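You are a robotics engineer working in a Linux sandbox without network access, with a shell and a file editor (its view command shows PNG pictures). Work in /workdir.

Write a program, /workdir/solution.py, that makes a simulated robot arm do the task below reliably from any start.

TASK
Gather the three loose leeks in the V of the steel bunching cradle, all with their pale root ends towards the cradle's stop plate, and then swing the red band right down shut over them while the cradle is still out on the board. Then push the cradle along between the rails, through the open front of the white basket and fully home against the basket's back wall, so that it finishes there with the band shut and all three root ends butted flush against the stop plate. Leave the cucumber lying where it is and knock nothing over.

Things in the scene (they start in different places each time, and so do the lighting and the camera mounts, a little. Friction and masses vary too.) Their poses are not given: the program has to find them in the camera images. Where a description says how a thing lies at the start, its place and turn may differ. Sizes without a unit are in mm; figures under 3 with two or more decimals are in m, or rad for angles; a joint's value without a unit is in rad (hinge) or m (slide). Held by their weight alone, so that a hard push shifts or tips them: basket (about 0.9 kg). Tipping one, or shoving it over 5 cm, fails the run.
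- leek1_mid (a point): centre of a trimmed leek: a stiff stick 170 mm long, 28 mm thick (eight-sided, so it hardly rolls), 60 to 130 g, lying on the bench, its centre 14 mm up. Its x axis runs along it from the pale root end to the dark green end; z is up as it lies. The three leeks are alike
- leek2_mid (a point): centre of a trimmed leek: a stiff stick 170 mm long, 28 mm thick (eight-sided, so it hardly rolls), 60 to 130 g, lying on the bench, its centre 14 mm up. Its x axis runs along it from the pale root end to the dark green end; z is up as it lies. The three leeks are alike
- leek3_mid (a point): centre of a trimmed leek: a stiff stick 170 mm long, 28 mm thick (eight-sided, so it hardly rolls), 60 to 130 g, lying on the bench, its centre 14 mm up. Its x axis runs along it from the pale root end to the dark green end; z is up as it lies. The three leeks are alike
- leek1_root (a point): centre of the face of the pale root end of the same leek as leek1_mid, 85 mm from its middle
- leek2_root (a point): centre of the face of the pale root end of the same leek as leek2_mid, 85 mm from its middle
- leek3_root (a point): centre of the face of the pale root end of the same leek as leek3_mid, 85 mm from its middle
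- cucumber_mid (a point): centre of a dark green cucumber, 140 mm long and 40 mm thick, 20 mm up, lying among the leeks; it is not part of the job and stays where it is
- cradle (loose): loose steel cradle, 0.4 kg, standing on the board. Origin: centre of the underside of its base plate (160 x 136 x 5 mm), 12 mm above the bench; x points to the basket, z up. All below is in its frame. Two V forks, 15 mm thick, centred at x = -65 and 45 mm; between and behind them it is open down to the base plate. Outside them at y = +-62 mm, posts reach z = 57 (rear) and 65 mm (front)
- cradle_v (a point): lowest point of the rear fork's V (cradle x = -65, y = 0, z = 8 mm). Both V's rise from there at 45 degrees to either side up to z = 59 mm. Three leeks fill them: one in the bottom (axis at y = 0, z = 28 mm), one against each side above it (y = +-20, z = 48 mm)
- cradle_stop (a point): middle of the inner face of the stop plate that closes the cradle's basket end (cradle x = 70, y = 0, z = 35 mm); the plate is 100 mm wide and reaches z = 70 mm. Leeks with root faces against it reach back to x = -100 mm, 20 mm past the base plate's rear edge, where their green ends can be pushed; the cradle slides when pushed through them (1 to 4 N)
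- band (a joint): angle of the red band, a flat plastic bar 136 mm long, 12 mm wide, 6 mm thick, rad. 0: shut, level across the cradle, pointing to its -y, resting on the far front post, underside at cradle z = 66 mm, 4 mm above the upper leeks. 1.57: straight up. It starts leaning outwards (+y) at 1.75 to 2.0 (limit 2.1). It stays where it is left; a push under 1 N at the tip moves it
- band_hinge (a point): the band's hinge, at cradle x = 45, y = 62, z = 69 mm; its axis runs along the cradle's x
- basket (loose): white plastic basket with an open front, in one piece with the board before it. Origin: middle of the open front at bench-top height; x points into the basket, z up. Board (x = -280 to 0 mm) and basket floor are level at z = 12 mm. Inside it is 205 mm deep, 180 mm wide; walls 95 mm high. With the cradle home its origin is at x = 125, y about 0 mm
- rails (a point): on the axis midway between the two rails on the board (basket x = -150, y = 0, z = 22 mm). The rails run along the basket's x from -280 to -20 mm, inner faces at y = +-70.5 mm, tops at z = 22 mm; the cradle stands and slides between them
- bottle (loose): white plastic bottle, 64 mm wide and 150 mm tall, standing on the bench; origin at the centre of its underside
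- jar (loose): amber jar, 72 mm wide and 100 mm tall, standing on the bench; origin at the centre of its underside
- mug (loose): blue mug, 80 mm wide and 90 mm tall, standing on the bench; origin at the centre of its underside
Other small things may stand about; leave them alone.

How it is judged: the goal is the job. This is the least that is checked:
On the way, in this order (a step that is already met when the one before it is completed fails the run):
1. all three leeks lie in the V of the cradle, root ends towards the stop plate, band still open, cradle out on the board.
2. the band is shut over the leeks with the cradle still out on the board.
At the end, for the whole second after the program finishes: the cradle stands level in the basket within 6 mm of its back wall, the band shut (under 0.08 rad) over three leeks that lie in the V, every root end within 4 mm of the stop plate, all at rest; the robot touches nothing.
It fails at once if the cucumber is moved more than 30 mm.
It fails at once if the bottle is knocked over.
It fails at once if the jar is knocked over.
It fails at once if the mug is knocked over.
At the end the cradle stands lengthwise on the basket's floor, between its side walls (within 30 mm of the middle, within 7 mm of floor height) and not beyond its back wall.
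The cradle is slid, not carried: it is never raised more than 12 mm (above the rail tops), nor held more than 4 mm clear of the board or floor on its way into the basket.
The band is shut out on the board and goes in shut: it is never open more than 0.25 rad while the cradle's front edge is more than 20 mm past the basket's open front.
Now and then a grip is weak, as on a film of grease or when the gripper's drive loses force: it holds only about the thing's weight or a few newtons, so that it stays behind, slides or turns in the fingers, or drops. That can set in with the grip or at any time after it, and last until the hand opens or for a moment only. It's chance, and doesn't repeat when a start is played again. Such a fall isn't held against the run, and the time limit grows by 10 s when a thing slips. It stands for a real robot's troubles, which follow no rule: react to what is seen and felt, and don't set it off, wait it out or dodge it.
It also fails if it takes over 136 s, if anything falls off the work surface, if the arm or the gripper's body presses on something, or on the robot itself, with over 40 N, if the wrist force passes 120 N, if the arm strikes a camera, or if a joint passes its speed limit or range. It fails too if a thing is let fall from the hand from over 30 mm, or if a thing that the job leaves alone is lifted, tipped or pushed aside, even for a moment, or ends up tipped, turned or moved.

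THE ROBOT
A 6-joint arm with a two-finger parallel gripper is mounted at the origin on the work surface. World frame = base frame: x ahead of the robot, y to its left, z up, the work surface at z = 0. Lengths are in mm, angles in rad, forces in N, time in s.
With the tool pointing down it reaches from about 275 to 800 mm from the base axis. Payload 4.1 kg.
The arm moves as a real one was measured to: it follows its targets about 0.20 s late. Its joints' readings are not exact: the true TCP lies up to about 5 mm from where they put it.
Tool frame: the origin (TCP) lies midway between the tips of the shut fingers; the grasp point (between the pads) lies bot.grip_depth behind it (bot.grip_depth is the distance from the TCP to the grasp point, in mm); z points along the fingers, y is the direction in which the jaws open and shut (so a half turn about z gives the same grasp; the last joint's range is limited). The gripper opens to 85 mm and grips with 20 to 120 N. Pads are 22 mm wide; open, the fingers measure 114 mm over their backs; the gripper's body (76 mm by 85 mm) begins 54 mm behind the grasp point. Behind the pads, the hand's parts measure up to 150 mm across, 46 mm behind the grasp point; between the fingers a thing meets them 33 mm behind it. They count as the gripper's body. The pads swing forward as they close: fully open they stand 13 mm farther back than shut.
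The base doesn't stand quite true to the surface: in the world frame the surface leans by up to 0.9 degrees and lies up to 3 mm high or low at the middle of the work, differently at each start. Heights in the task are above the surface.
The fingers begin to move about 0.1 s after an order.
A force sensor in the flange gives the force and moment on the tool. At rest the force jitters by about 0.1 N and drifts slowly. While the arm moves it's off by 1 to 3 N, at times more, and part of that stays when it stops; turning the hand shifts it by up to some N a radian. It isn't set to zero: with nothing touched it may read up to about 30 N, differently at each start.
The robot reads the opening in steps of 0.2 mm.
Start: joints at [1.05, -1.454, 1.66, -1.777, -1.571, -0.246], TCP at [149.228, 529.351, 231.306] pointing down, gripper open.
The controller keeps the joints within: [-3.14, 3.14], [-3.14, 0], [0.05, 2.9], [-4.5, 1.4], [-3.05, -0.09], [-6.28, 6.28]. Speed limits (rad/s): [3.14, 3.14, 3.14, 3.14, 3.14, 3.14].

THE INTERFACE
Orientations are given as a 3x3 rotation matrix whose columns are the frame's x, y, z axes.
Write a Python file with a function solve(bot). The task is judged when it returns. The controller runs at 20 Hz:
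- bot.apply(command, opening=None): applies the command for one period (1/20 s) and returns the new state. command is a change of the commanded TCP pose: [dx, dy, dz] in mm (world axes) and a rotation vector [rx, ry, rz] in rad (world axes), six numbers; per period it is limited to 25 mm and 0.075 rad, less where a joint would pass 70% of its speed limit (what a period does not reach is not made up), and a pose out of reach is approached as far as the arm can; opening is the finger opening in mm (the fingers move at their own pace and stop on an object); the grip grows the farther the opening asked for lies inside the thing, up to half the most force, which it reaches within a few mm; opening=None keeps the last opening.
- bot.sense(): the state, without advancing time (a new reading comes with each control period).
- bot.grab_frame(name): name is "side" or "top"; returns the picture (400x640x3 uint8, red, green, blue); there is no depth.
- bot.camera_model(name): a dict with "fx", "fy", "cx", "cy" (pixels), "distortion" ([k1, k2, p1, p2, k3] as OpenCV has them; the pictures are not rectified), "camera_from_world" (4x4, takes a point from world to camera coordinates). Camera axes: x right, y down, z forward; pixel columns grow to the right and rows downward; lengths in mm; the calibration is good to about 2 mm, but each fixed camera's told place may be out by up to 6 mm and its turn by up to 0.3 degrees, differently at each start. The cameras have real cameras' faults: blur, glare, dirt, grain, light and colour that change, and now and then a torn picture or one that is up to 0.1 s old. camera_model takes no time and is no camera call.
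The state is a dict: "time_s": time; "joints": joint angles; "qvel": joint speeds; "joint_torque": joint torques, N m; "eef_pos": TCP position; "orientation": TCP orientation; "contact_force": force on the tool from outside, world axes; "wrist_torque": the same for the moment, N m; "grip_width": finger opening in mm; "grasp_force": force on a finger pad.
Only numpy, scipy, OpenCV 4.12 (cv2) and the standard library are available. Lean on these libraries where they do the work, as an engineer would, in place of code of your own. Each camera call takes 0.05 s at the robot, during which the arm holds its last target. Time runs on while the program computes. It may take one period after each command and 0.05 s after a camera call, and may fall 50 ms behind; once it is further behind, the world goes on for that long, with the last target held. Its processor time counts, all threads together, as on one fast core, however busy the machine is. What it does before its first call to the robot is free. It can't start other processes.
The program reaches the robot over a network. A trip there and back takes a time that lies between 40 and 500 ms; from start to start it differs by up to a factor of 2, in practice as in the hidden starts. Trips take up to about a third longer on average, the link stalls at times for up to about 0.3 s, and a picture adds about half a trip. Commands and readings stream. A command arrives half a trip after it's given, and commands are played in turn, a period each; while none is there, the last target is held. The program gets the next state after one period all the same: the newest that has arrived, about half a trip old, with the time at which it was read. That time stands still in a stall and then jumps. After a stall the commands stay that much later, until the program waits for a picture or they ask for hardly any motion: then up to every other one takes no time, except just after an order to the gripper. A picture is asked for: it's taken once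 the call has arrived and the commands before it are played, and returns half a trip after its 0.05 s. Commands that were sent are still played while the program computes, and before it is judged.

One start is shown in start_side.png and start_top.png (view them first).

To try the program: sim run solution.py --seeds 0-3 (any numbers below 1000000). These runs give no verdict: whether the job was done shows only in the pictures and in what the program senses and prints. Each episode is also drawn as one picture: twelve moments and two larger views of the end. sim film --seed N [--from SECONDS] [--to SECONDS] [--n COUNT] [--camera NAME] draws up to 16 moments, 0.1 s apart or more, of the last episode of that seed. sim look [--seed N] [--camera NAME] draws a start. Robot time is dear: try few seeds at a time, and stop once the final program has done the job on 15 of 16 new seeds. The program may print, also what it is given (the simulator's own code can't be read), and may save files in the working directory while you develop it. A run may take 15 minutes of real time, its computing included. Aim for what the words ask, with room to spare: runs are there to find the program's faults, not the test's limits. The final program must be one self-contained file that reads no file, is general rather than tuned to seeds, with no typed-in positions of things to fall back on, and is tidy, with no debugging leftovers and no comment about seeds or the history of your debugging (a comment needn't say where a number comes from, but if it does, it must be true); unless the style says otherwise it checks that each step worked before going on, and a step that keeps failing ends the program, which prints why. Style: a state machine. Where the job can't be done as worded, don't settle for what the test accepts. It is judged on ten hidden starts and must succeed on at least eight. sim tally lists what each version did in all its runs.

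View /workdir/start_side.png

View /workdir/start_top.png

```bash
cd /workdir; ls -la; sim --help; sim run --help; sim look --help; sim film --help; nproc; python3 -c "import cv2,scipy,numpy,sys;print(cv2.__version__,scipy.__version__,numpy.__version__,sys.version)"
```

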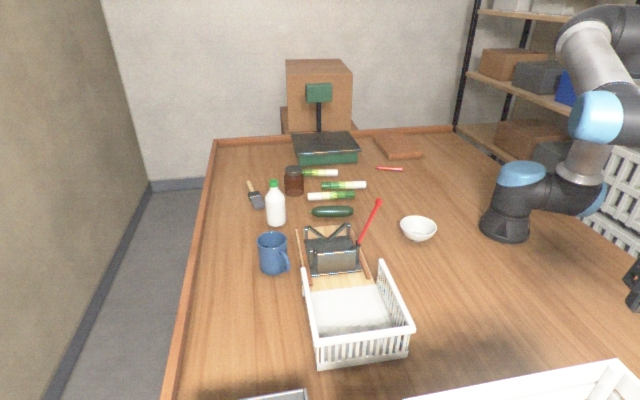

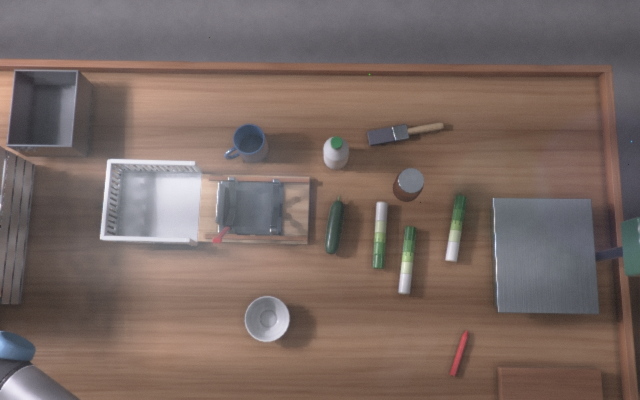

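```text
total 676
drwxr-xr-x  3 agent agent   4096 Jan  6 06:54 .
drwxr-xr-x 23 root  root    4096 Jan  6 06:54 ..
drwxr-xr-x  2 agent agent   4096 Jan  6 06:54 pics
-rw-r--r--  1 agent agent 361514 Jan  1  1970 start_side.png
-rw-r--r--  1 agent agent 314188 Jan  1  1970 start_top.png
usage: sim [-h] {run,look,film,tally} ...

positional arguments:
  {run,look,film,tally}

options:
  -h, --help            show this help message and exit
usage: sim run [-h] [--seeds SEEDS] [--film] program

positional arguments:
  program

options:
  -h, --help     show this help message and exit
  --seeds SEEDS
  --film
usage: sim look [-h] [--seed SEED] [--camera CAMERA]

options:
  -h, --help       show this help message and exit
  --seed SEED
  --camera CAMERA
usage: sim film [-h] [--seed SEED] [--from START] [--to STOP] [--n N]
                [--camera CAMERA]

options:
  -h, --help       show this help message and exit
  --seed SEED
  --from START
  --to STOP
  --n N
  --camera CAMERA
4
4.12.0 1.16.1 2.3.5 3.13.15 (main, Aug  5 2026, 12:25:43) [GCC 15.3.0]
```

```bash
cd /workdir; for s in 0 1 2 3 4 5 6 7; do sim look --seed $s; done; ls -la pics; sim tally
```

```text
picture: /workdir/pics/look_1.png
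picture: /workdir/pics/look_2.png
picture: /workdir/pics/look_3.png
picture: /workdir/pics/look_4.png
picture: /workdir/pics/look_5.png
picture: /workdir/pics/look_6.png
picture: /workdir/pics/look_7.png
picture: /workdir/pics/look_8.png
total 2432
drwxr-xr-x 2 agent agent   4096 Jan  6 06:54 .
drwxr-xr-x 3 agent agent   4096 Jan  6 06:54 ..
-rw-r--r-- 1 agent agent 285756 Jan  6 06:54 look_1.png
-rw-r--r-- 1 agent agent 291372 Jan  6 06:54 look_2.png
-rw-r--r-- 1 agent agent 283397 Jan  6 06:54 look_3.png
-rw-r--r-- 1 agent agent 302309 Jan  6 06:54 look_4.png
-rw-r--r-- 1 agent agent 390169 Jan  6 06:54 look_5.png
-rw-r--r-- 1 agent agent 307323 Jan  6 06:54 look_6.png
-rw-r--r-- 1 agent agent 307000 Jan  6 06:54 look_7.png
-rw-r--r-- 1 agent agent 296429 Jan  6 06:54 look_8.png
no runs yet
```

```bash
cd /workdir; python3 -c "
import cv2,numpy as np
im=[cv2.imread(f'pics/look_{i}.png') for i in range(1,9)]
print(im[0].shape)
cv2.imwrite('m.png',np.vstack([np.hstack(im[i:i+2]) for i in range(0,8,2)]))"
```

View /workdir/m.png

```text
(400, 640, 3)
```

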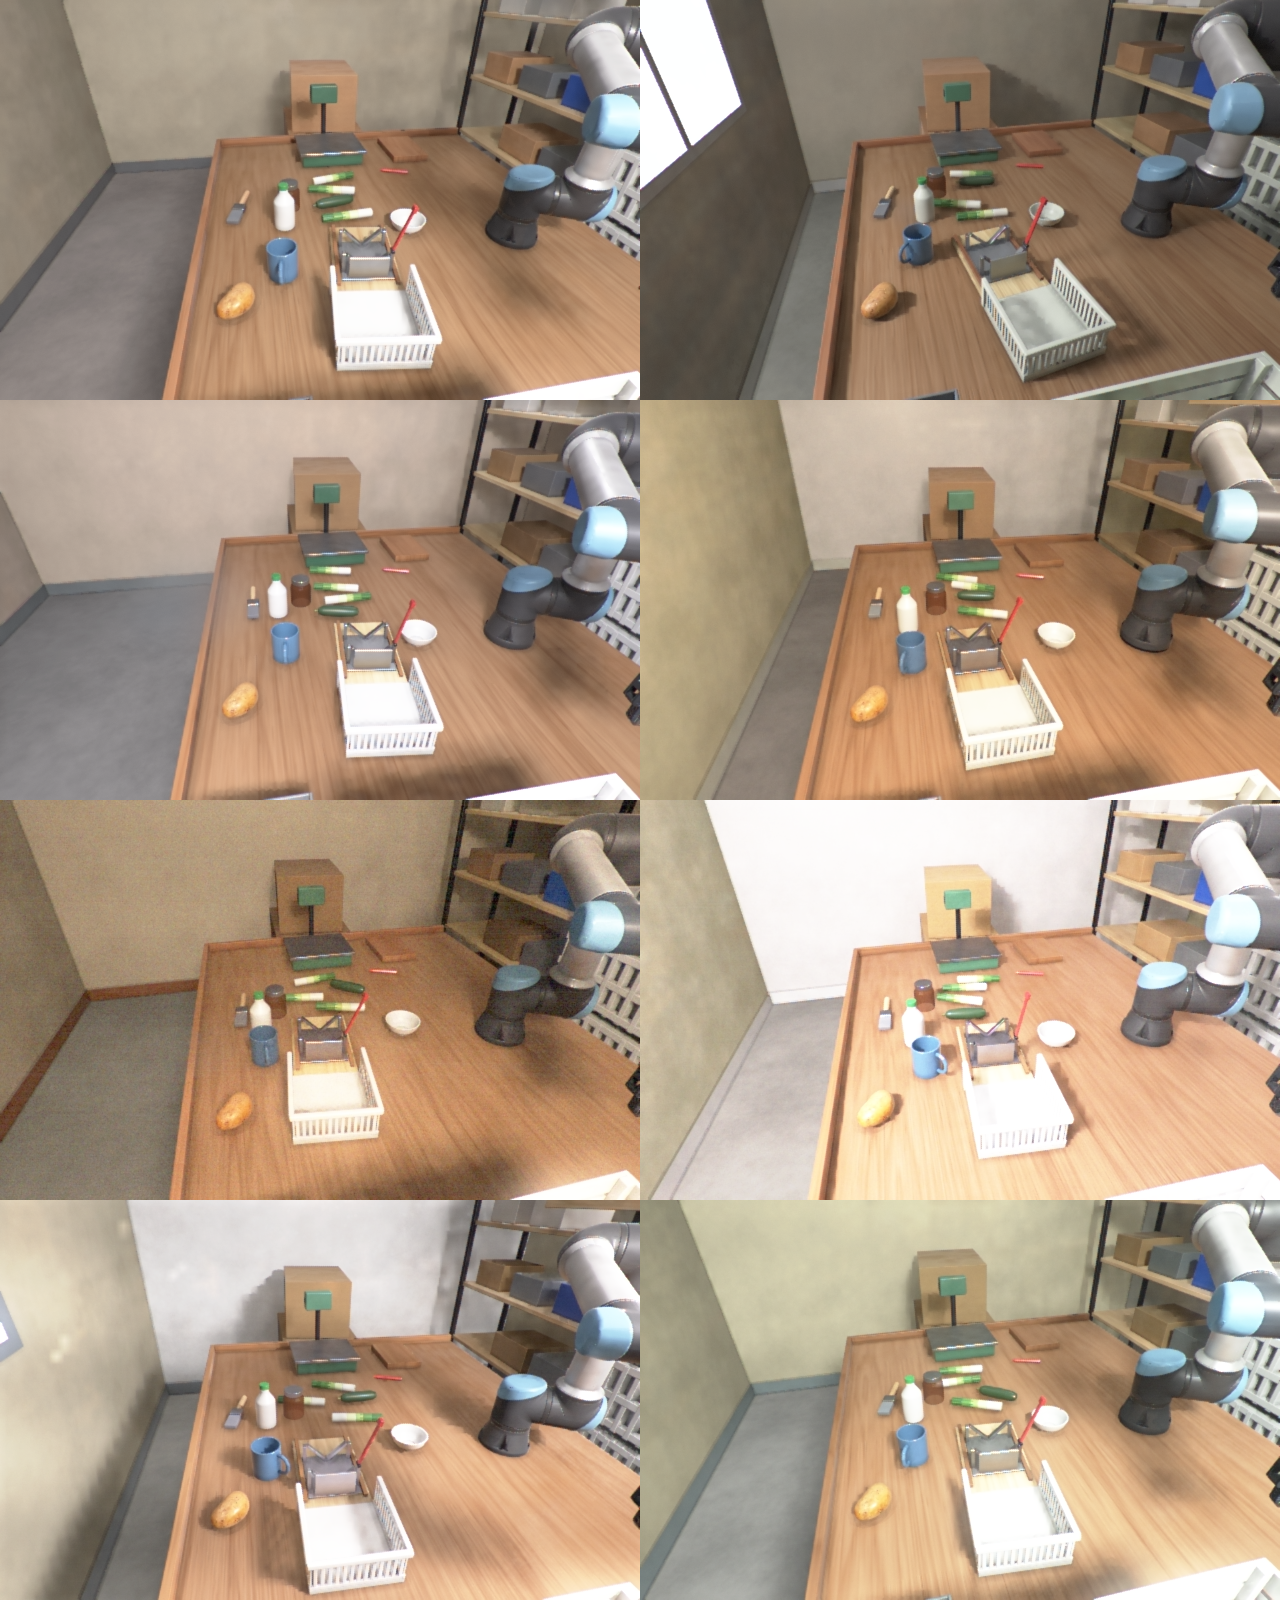

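```bash
cd /workdir; mkdir -p looks; for s in 0 1 2 3 4 5 6 7; do cp pics/look_$((s+1)).png looks/side_$s.png; done; for s in $(seq 0 23); do f=$(sim look --seed $s --camera top | cut -d' ' -f2); cp $f looks/top_$s.png; done; python3 -c "
import cv2,numpy as np
for k in range(3):
  im=[cv2.imread(f'looks/top_{i+8*k}.png') for i in range(8)]
  cv2.imwrite(f'm{k}.png',np.vstack([np.hstack(im[i:i+2]) for i in range(0,8,2)]))"
```

View /workdir/m0.png

View /workdir/m1.png

View /workdir/m2.png

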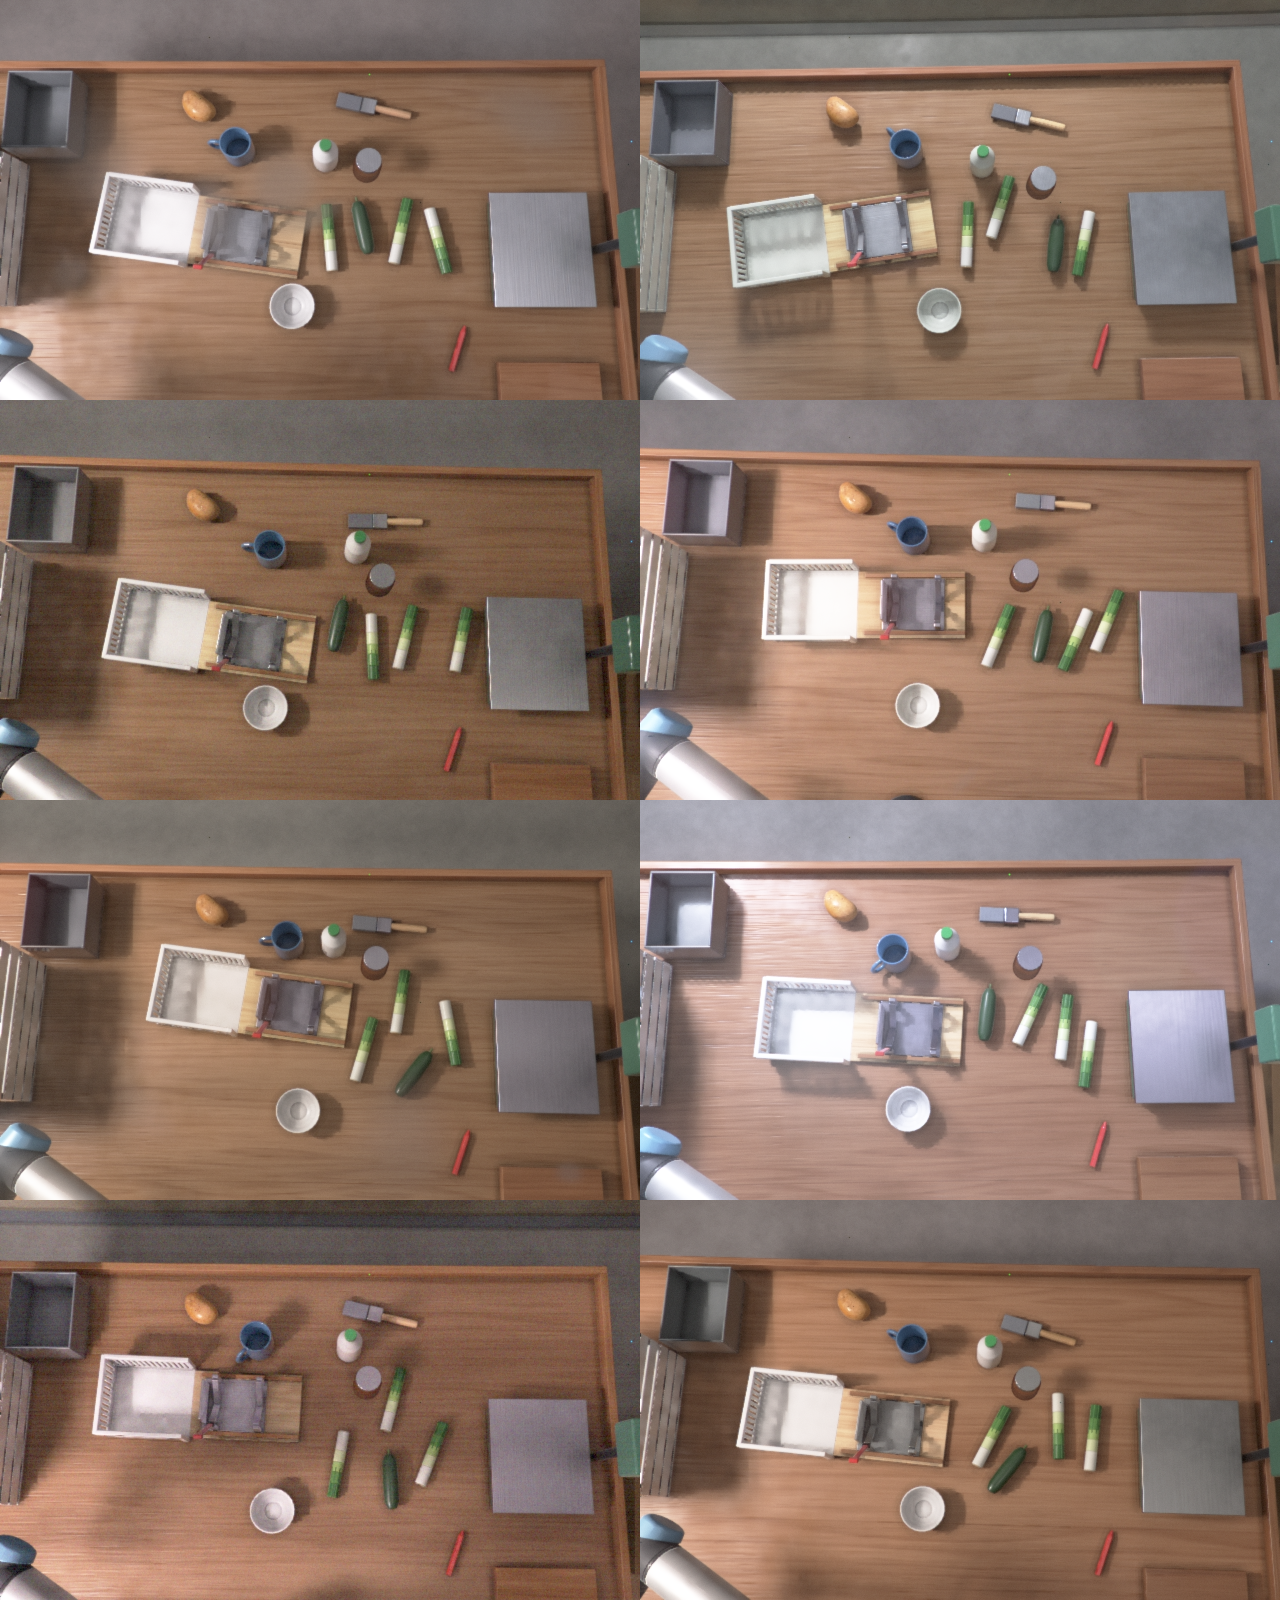

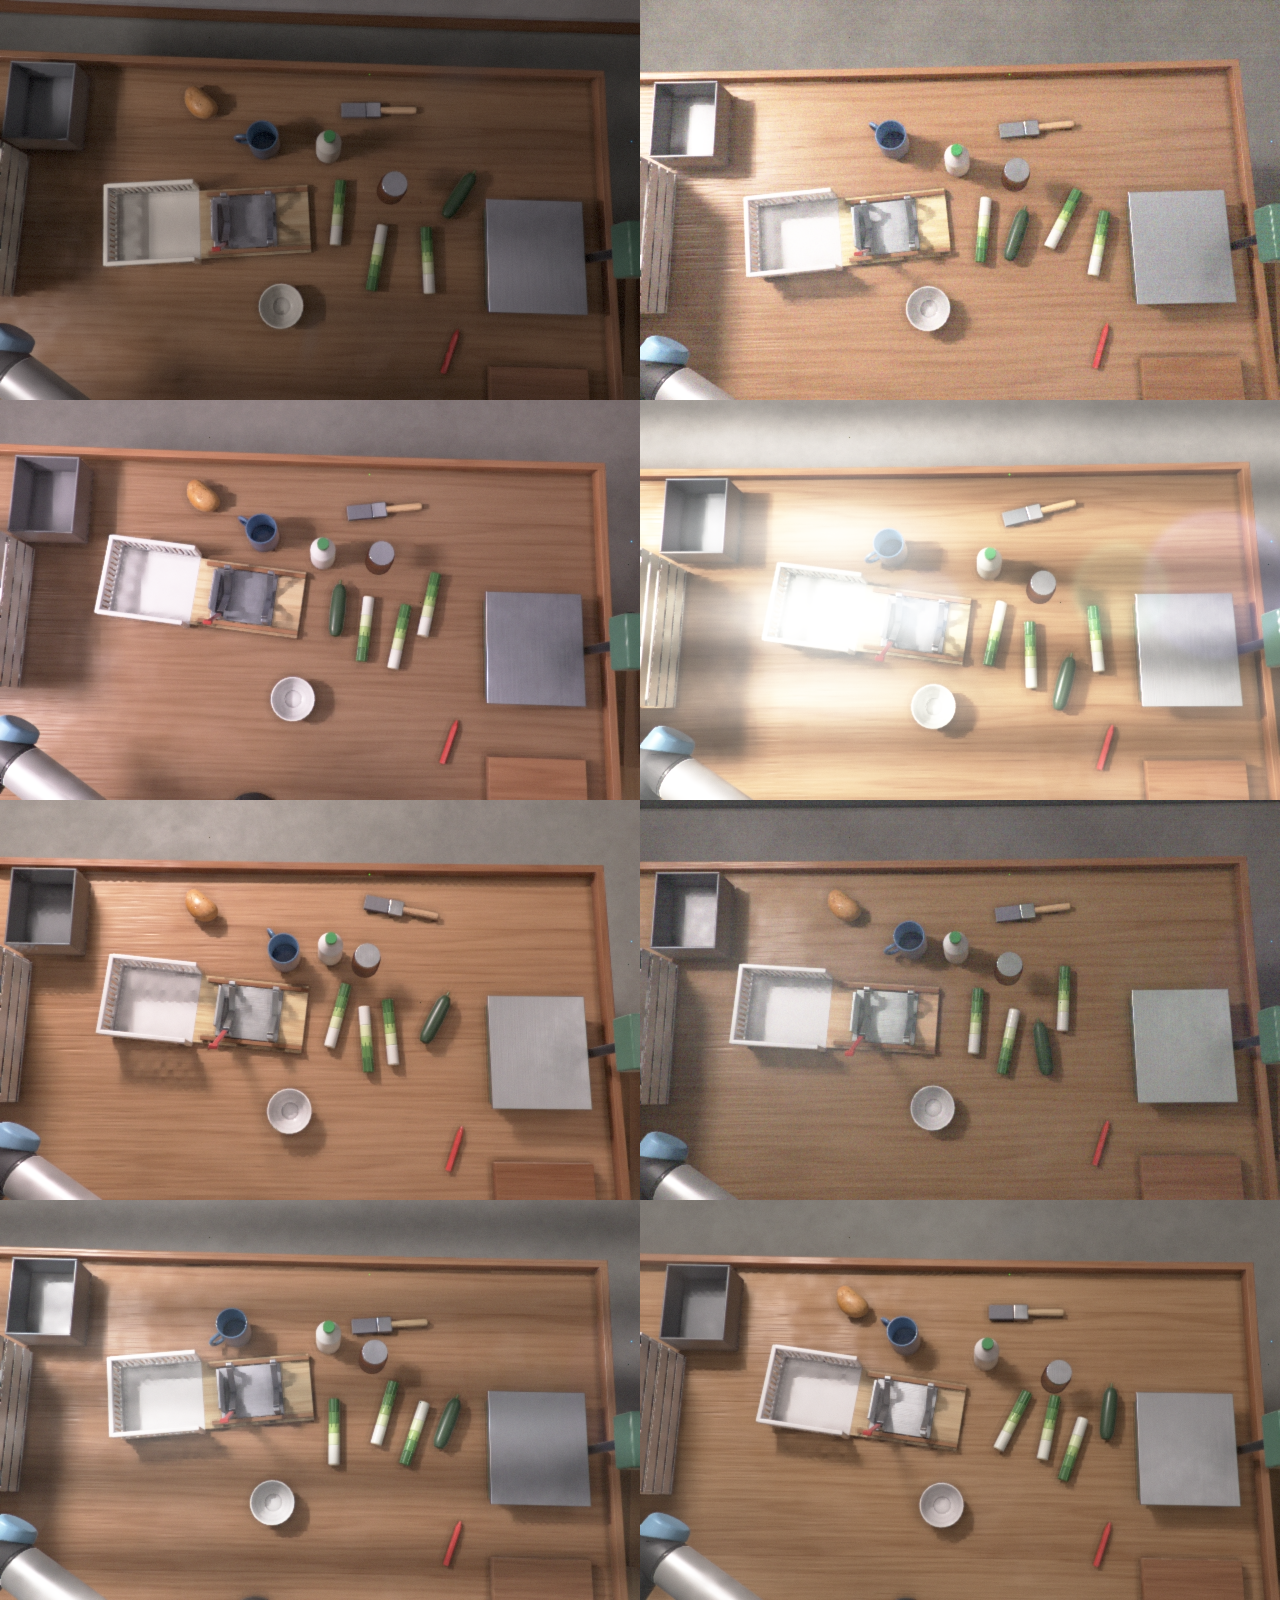

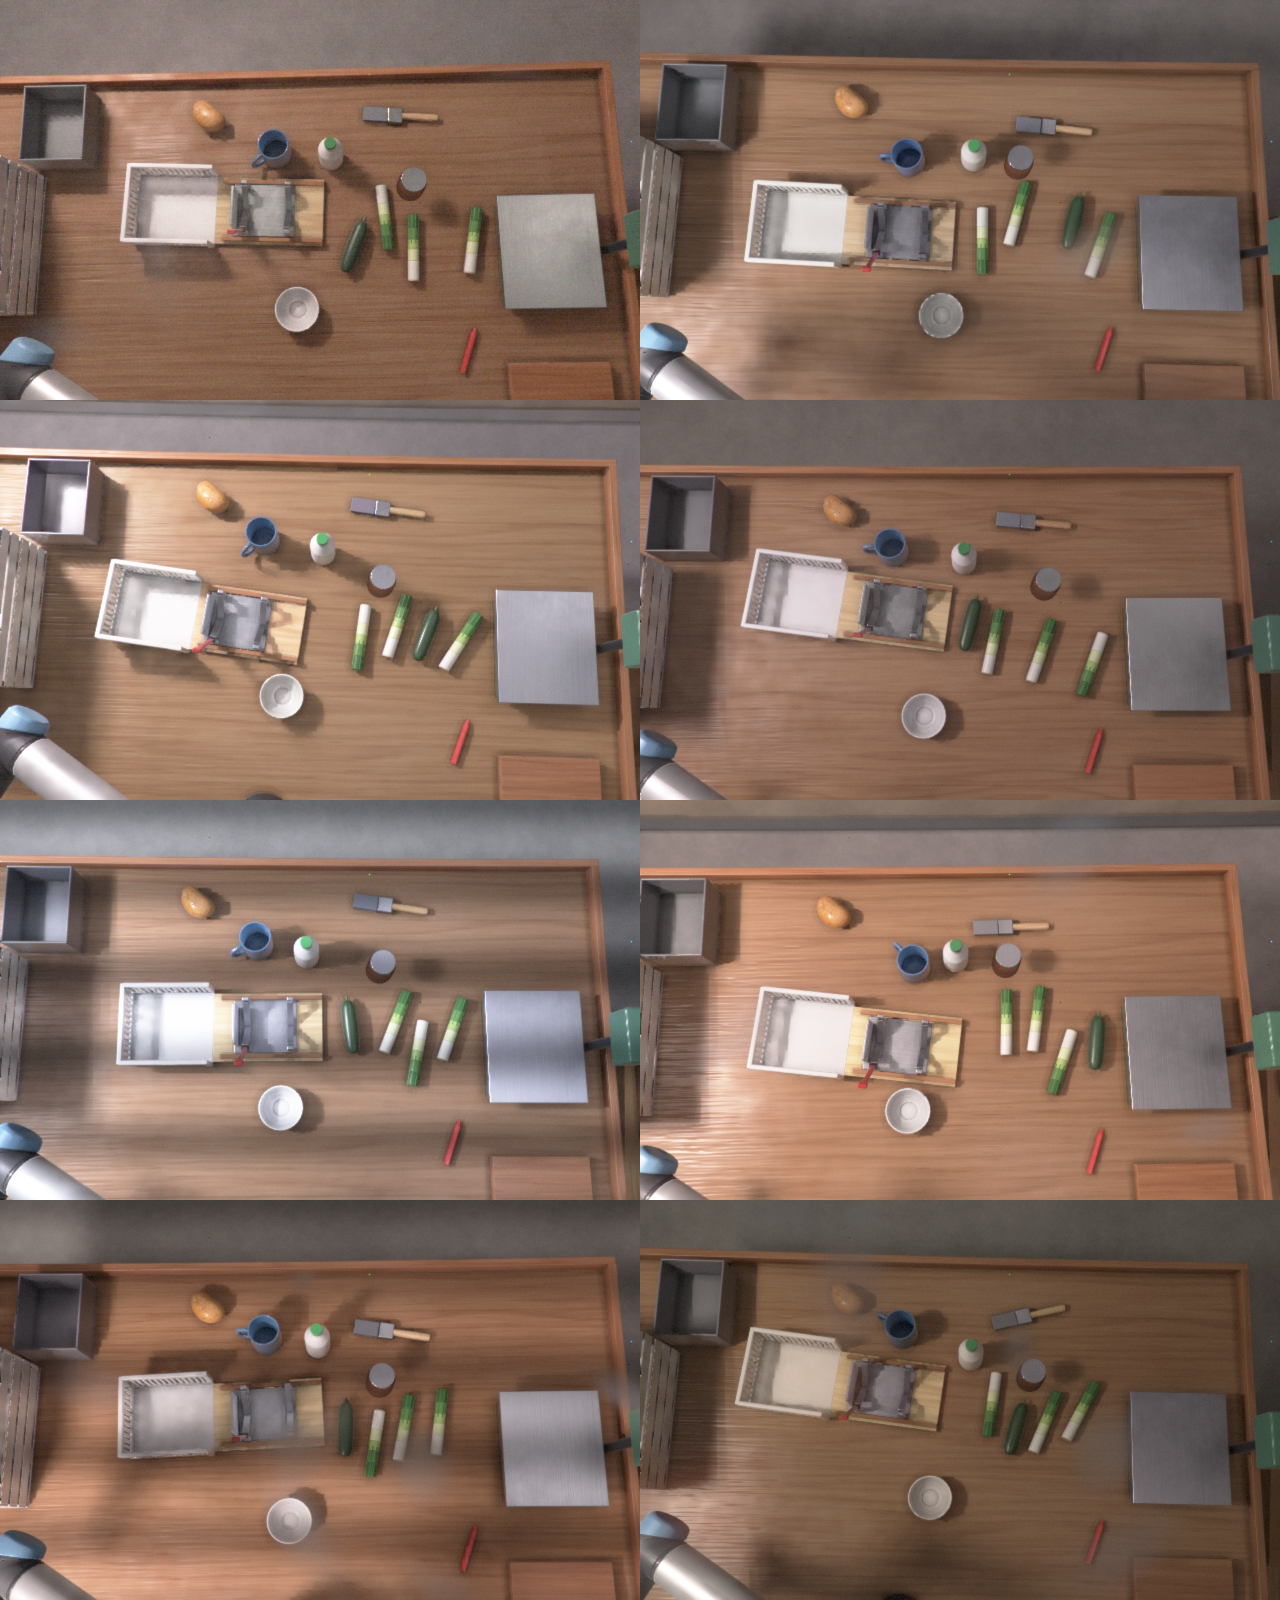

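```bash
cd /workdir; mkdir -p data; cat > grab.py <<'E'
import numpy as np, pickle, os, time
def solve(bot):
    d={'cam':{n:bot.camera_model(n) for n in('top','side')},'s':bot.sense()}
    for n in('top','side'): d[n]=[bot.grab_frame(n) for _ in range(2)]
    k=len(os.listdir('/workdir/data'))
    pickle.dump(d,open(f'/workdir/data/g{time.time():.3f}.pkl','wb'))
    print(bot.grip_depth,bot.sense()['time_s'], [a for a in dir(bot) if a[0]!='_'])
    if k==0: print(d['cam'],d['s'])
E
time sim run grab.py --seeds 0-1; ls data
```

```text
seed 0: ran (3.53 s)
  peaks (forces smoothed over 0.04 s; joint_speed as a share of its limit): {'wrist_N': 0.02, 'joint_speed': 0.0}
  printed:
    18.700000000000003 2.0333 ['PlanningError', 'apply', 'camera_model', 'grab_frame', 'grip_depth', 'sense']
    {'top': {'fx': 605.4, 'fy': 605.4, 'cx': 328.0, 'cy': 205.0, 'distortion': array([0.0334, 0.    , 0.    , 0.    , 0.    ]), 'camera_from_world': array([[-7.29353532e-03, -9.99945229e-01, -7.50620864e-03,
            -1.64953100e+02],
           [-9.82072110e-01,  8.57674461e-03, -1.88310412e-01,
             5.68667794e+02],
           [ 1.88364477e-01,  5.99818952e-03, -9.82080875e-01,
             1.46444966e+03],
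           [ 0.00000000e+00,  0.00000000e+00,  0.00000000e+00,
             1.00000000e+00]])}, 'side': {'fx': 363.0833333333333, 'fy': 362.6333333333334, 'cx': 323.55, 'cy': 200.54166666666666, 'distortion': array([-0.05472,  0.05893, -0.00073,  0.0007 , -0.01938]), 'camera_from_world': array([[-9.83993626e-01,  1.77069159e-01,  2.00762729e-02,
             5.84035470e+02],
           [ 7.38037885e-02,  5.07473755e-01, -8.58500663e-01,
             1.09796923e+02],
           [-1.62202172e-01, -8.43277476e-01, -5.12419315e-01,
             1.13306624e+03],
           [ 0.00000000e+00,  0.00000000e+00,  0.00000000e+00,
             1.00000000e+00]])}} {'time_s': 0.0, 'joints': array([ 1.049892, -1.4535  ,  1.660008, -1.777296, -1.5708  , -0.246108]), 'qvel': array([ 0.00148628, -0.00091325, -0.0030891 , -0.0013038 , -0.00255802,
           -0.00053927]), 'joint_torque': array([ 3.23154530e-02, -2.81569525e+01, -2.25895662e+01, -2.56162136e+00,
           -2.12584060e-02,  2.40162606e-02]), 'eef_pos': array([149.23049404, 529.34628085, 231.30185795]), 'orientation': array([[ 2.71350911e-01,  9.62480485e-01, -9.57926095e-07],
           [ 9.62480484e-01, -2.71350911e-01, -9.05043240e-06],
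           [-8.97079868e-06,  1.53385790e-06, -1.00000000e+00]]), 'contact_force': array([  4.69994537,   8.93473622, -14.95939553]), 'wrist_torque': array([ 0.23220872, -0.2854606 , -0.09616218]), 'grasp_force': 0.0, 'grip_width': 85.47}
seed 1: ran (3.78 s)
  peaks (forces smoothed over 0.04 s; joint_speed as a share of its limit): {'wrist_N': 0.03, 'joint_speed': 0.0}
  printed:
    18.700000000000003 2.3 ['PlanningError', 'apply', 'camera_model', 'grab_frame', 'grip_depth', 'sense']
2 run
g1799218674.618.pkl
g1799218675.475.pkl

real	0m6.413s
user	0m0.028s
sys	0m0.000s
```

```bash
cd /workdir; sed -i '/k==0/d' grab.py; sim run grab.py --seeds 2-23 | grep -A1 printed | grep 18.7 | cut -c1-32; i=0; for f in $(ls data/g*.pkl); do mv $f data/s$i.pkl; i=$((i+1)); done
python3 -c "
import pickle,numpy as np,cv2
np.set_printoptions(precision=1,suppress=True)
for i in range(24):
  d=pickle.load(open(f'data/s{i}.pkl','rb'))
  l=cv2.imread(f'looks/top_{i}.png')[...,::-1]
  print(i,[np.linalg.inv(d['cam'][n]['camera_from_world'])[:3,3] for n in('top','side')],np.abs(l.astype(int)-d['top'][0]).mean())
"
```

```text
    18.700000000000003 1.8667 ['
    18.700000000000003 1.7 ['Pla
    18.700000000000003 1.875 ['P
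    18.700000000000003 1.6917 ['
    18.700000000000003 2.0583 ['
    18.700000000000003 1.9833 ['
    18.700000000000003 2.2 ['Pla
    18.700000000000003 1.5333 ['
    18.700000000000003 2.1583 ['
    18.700000000000003 2.6 ['Pla
    18.700000000000003 1.5833 ['
    18.700000000000003 2.5417 ['
    18.700000000000003 1.525 ['P
    18.700000000000003 2.6083 ['
    18.700000000000003 2.55 ['Pl
    18.700000000000003 1.8583 ['
    18.700000000000003 2.3 ['Pla
    18.700000000000003 2.8417 ['
    18.700000000000003 2.0583 ['
    18.700000000000003 2.4167 ['
    18.700000000000003 1.8667 ['
    18.700000000000003 1.6417 ['
0 [array([ 281.4, -178.6, 1544.1]), array([750.4, 796.4, 663.1])] 5.2897083333333335
1 [array([ 282.9, -153.9, 1565.9]), array([758. , 816.7, 663.5])] 1.5384921875
2 [array([ 264.7, -161.7, 1562.2]), array([720. , 822.9, 657.6])] 27.82429817708333
3 [array([ 273.9, -163.3, 1552.8]), array([733. , 804.1, 683.9])] 30.196334635416665
4 [array([ 270.8, -154.5, 1566.6]), array([744.2, 812.9, 698.7])] 22.73431640625
5 [array([ 278.4, -164.1, 1571.4]), array([771.4, 790.8, 680.1])] 49.912311197916665
6 [array([ 317.3, -173.4, 1561. ]), array([757.5, 800.7, 668.6])] 12.808154947916666
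7 [array([ 289.7, -147.4, 1569.2]), array([770.1, 822. , 667.1])] 59.7775625
8 [array([ 249.4, -183.4, 1545.6]), array([727. , 789.3, 687.2])] 77.41479036458334
9 [array([ 303.6, -144.7, 1559.4]), array([768.4, 804.4, 688.6])] 64.004328125
10 [array([ 267.8, -137.4, 1554.1]), array([726.5, 825.6, 680.9])] 29.399205729166667
11 [array([ 316.4, -173.8, 1576.7]), array([774.4, 816.8, 696.4])] 68.53173828125
12 [array([ 261.3, -155.6, 1568.7]), array([752.9, 803.2, 688.8])] 53.74824609375
13 [array([ 311.5, -164.4, 1571.5]), array([742.7, 805.5, 685.5])] 6.514555989583333
14 [array([ 283.9, -146.8, 1558. ]), array([736.8, 802.5, 666.4])] 5.180932291666666
15 [array([ 266.7, -169.2, 1564.5]), array([743.1, 805.6, 691.8])] 1.6729609375
16 [array([ 296.4, -161.7, 1553. ]), array([743.2, 786. , 668.8])] 27.188373697916667
17 [array([ 278. , -168.2, 1568.1]), array([769. , 794.7, 654.7])] 26.4293046875
18 [array([ 264.6, -176.4, 1564.1]), array([730. , 810.2, 693.1])] 26.84153515625
19 [array([ 281.9, -123.7, 1567. ]), array([732.9, 798.2, 656.7])] 24.142615885416667
20 [array([ 283.8, -174.7, 1559.2]), array([742.3, 796.6, 686.3])] 43.900915364583334
21 [array([ 316.1, -128.4, 1557.3]), array([751.3, 819.9, 662.8])] 15.4038203125
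22 [array([ 277.4, -160.9, 1540.2]), array([751.1, 805.6, 667.4])] 15.788990885416666
23 [array([ 278. , -139.4, 1576.8]), array([730.8, 803.3, 678.6])] 22.5788828125
```

```bash
cd /workdir; python3 -c "
import pickle,numpy as np,cv2
for k in range(2):
  im=[pickle.load(open(f'data/s{i+12*k}.pkl','rb'))['top'][0][100:340,60:560,::-1] for i in range(12)]
  cv2.imwrite(f'm{k}.png',np.vstack([np.hstack(im[i:i+3]) for i in range(0,12,3)]))"
```

View /workdir/m0.png

View /workdir/m1.png

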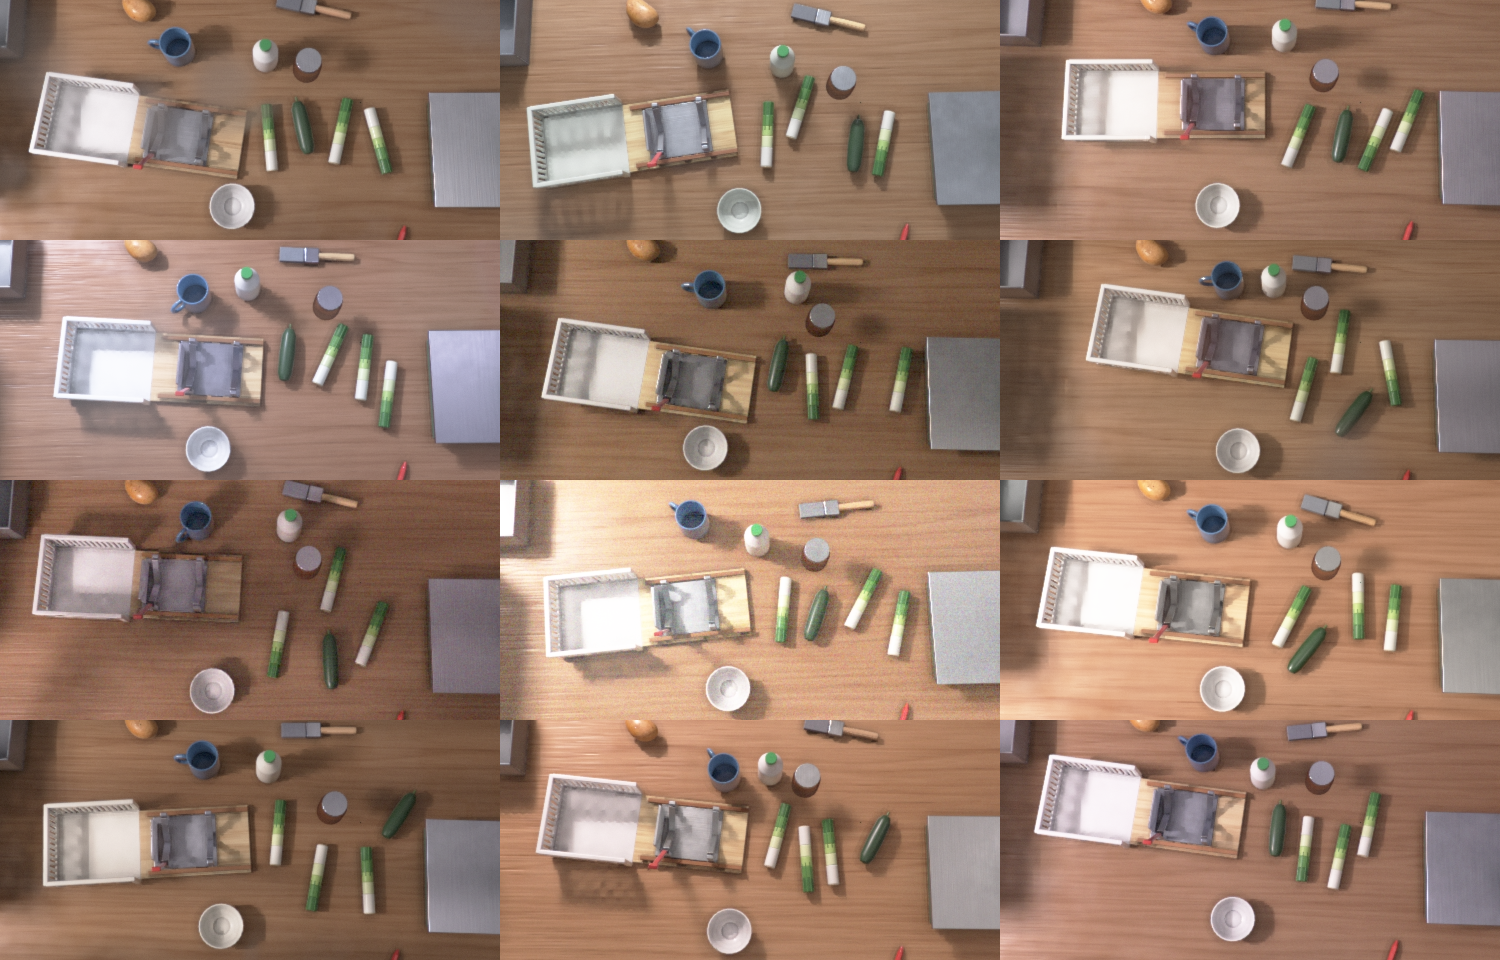

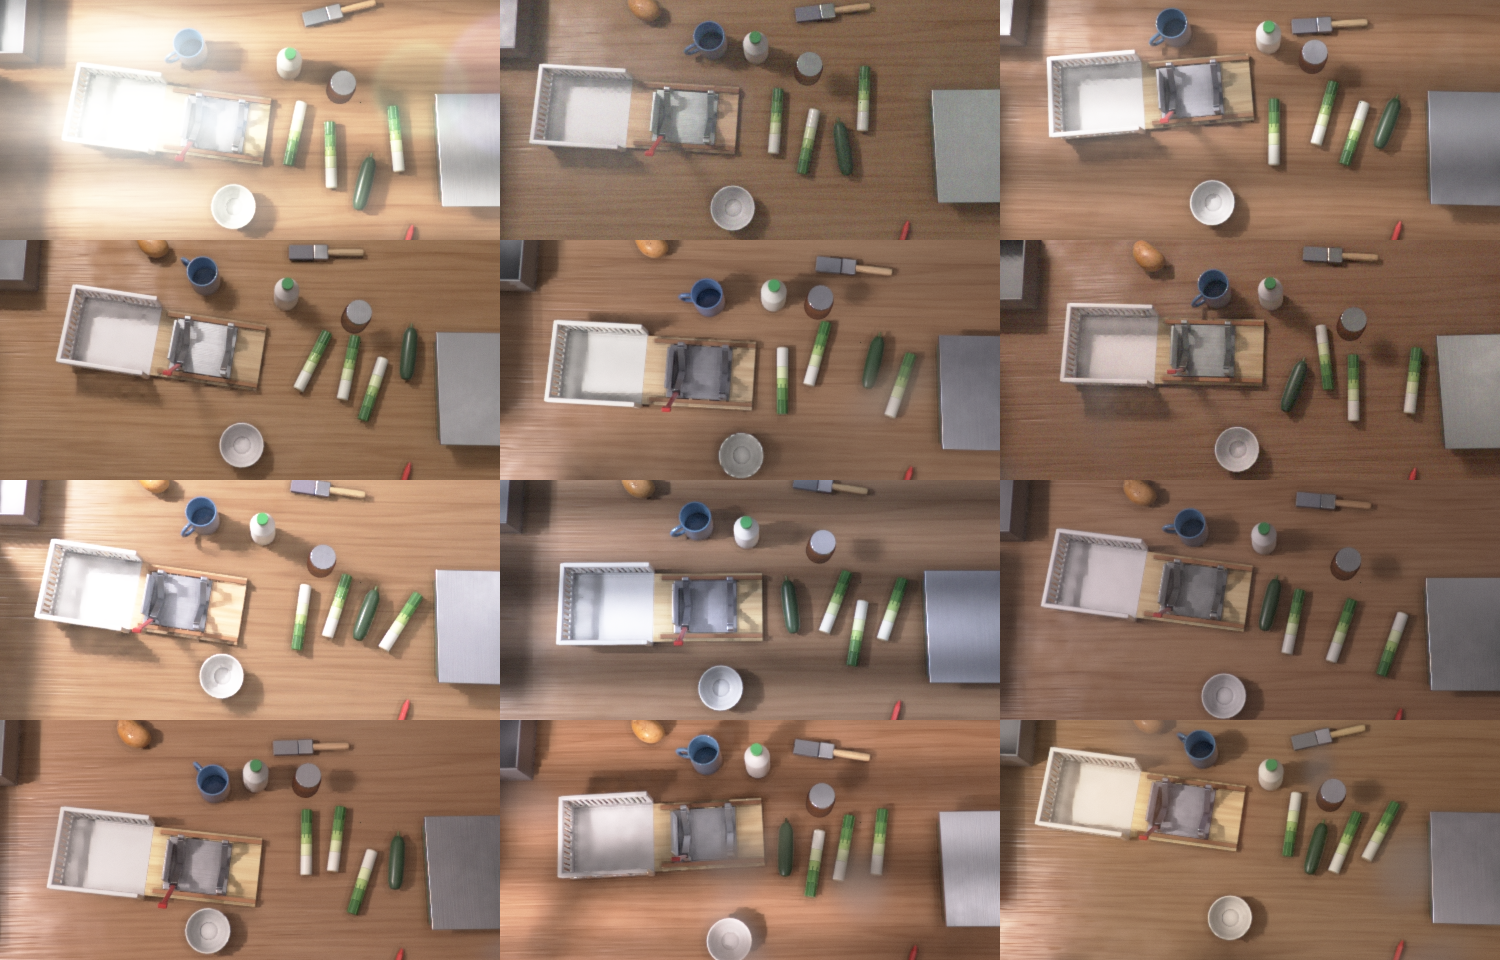

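```bash
cd /workdir; python3 -c "
import pickle,numpy as np,cv2
d=pickle.load(open('data/s8.pkl','rb'))
t=np.mean(d['top'],0).astype(np.uint8)[170:290,85:325,::-1]
cv2.imwrite('m0.png',cv2.resize(t,None,fx=6,fy=6,interpolation=cv2.INTER_CUBIC))
t=np.mean(d['side'],0).astype(np.uint8)[130:380,220:470,::-1]
cv2.imwrite('m1.png',cv2.resize(t,None,fx=5,fy=5,interpolation=cv2.INTER_CUBIC))
t=np.mean(d['top'],0).astype(np.uint8)[140:310,310:530,::-1]
cv2.imwrite('m2.png',cv2.resize(t,None,fx=6,fy=6,interpolation=cv2.INTER_CUBIC))
"
```

View /workdir/m0.png

View /workdir/m1.png

View /workdir/m2.png

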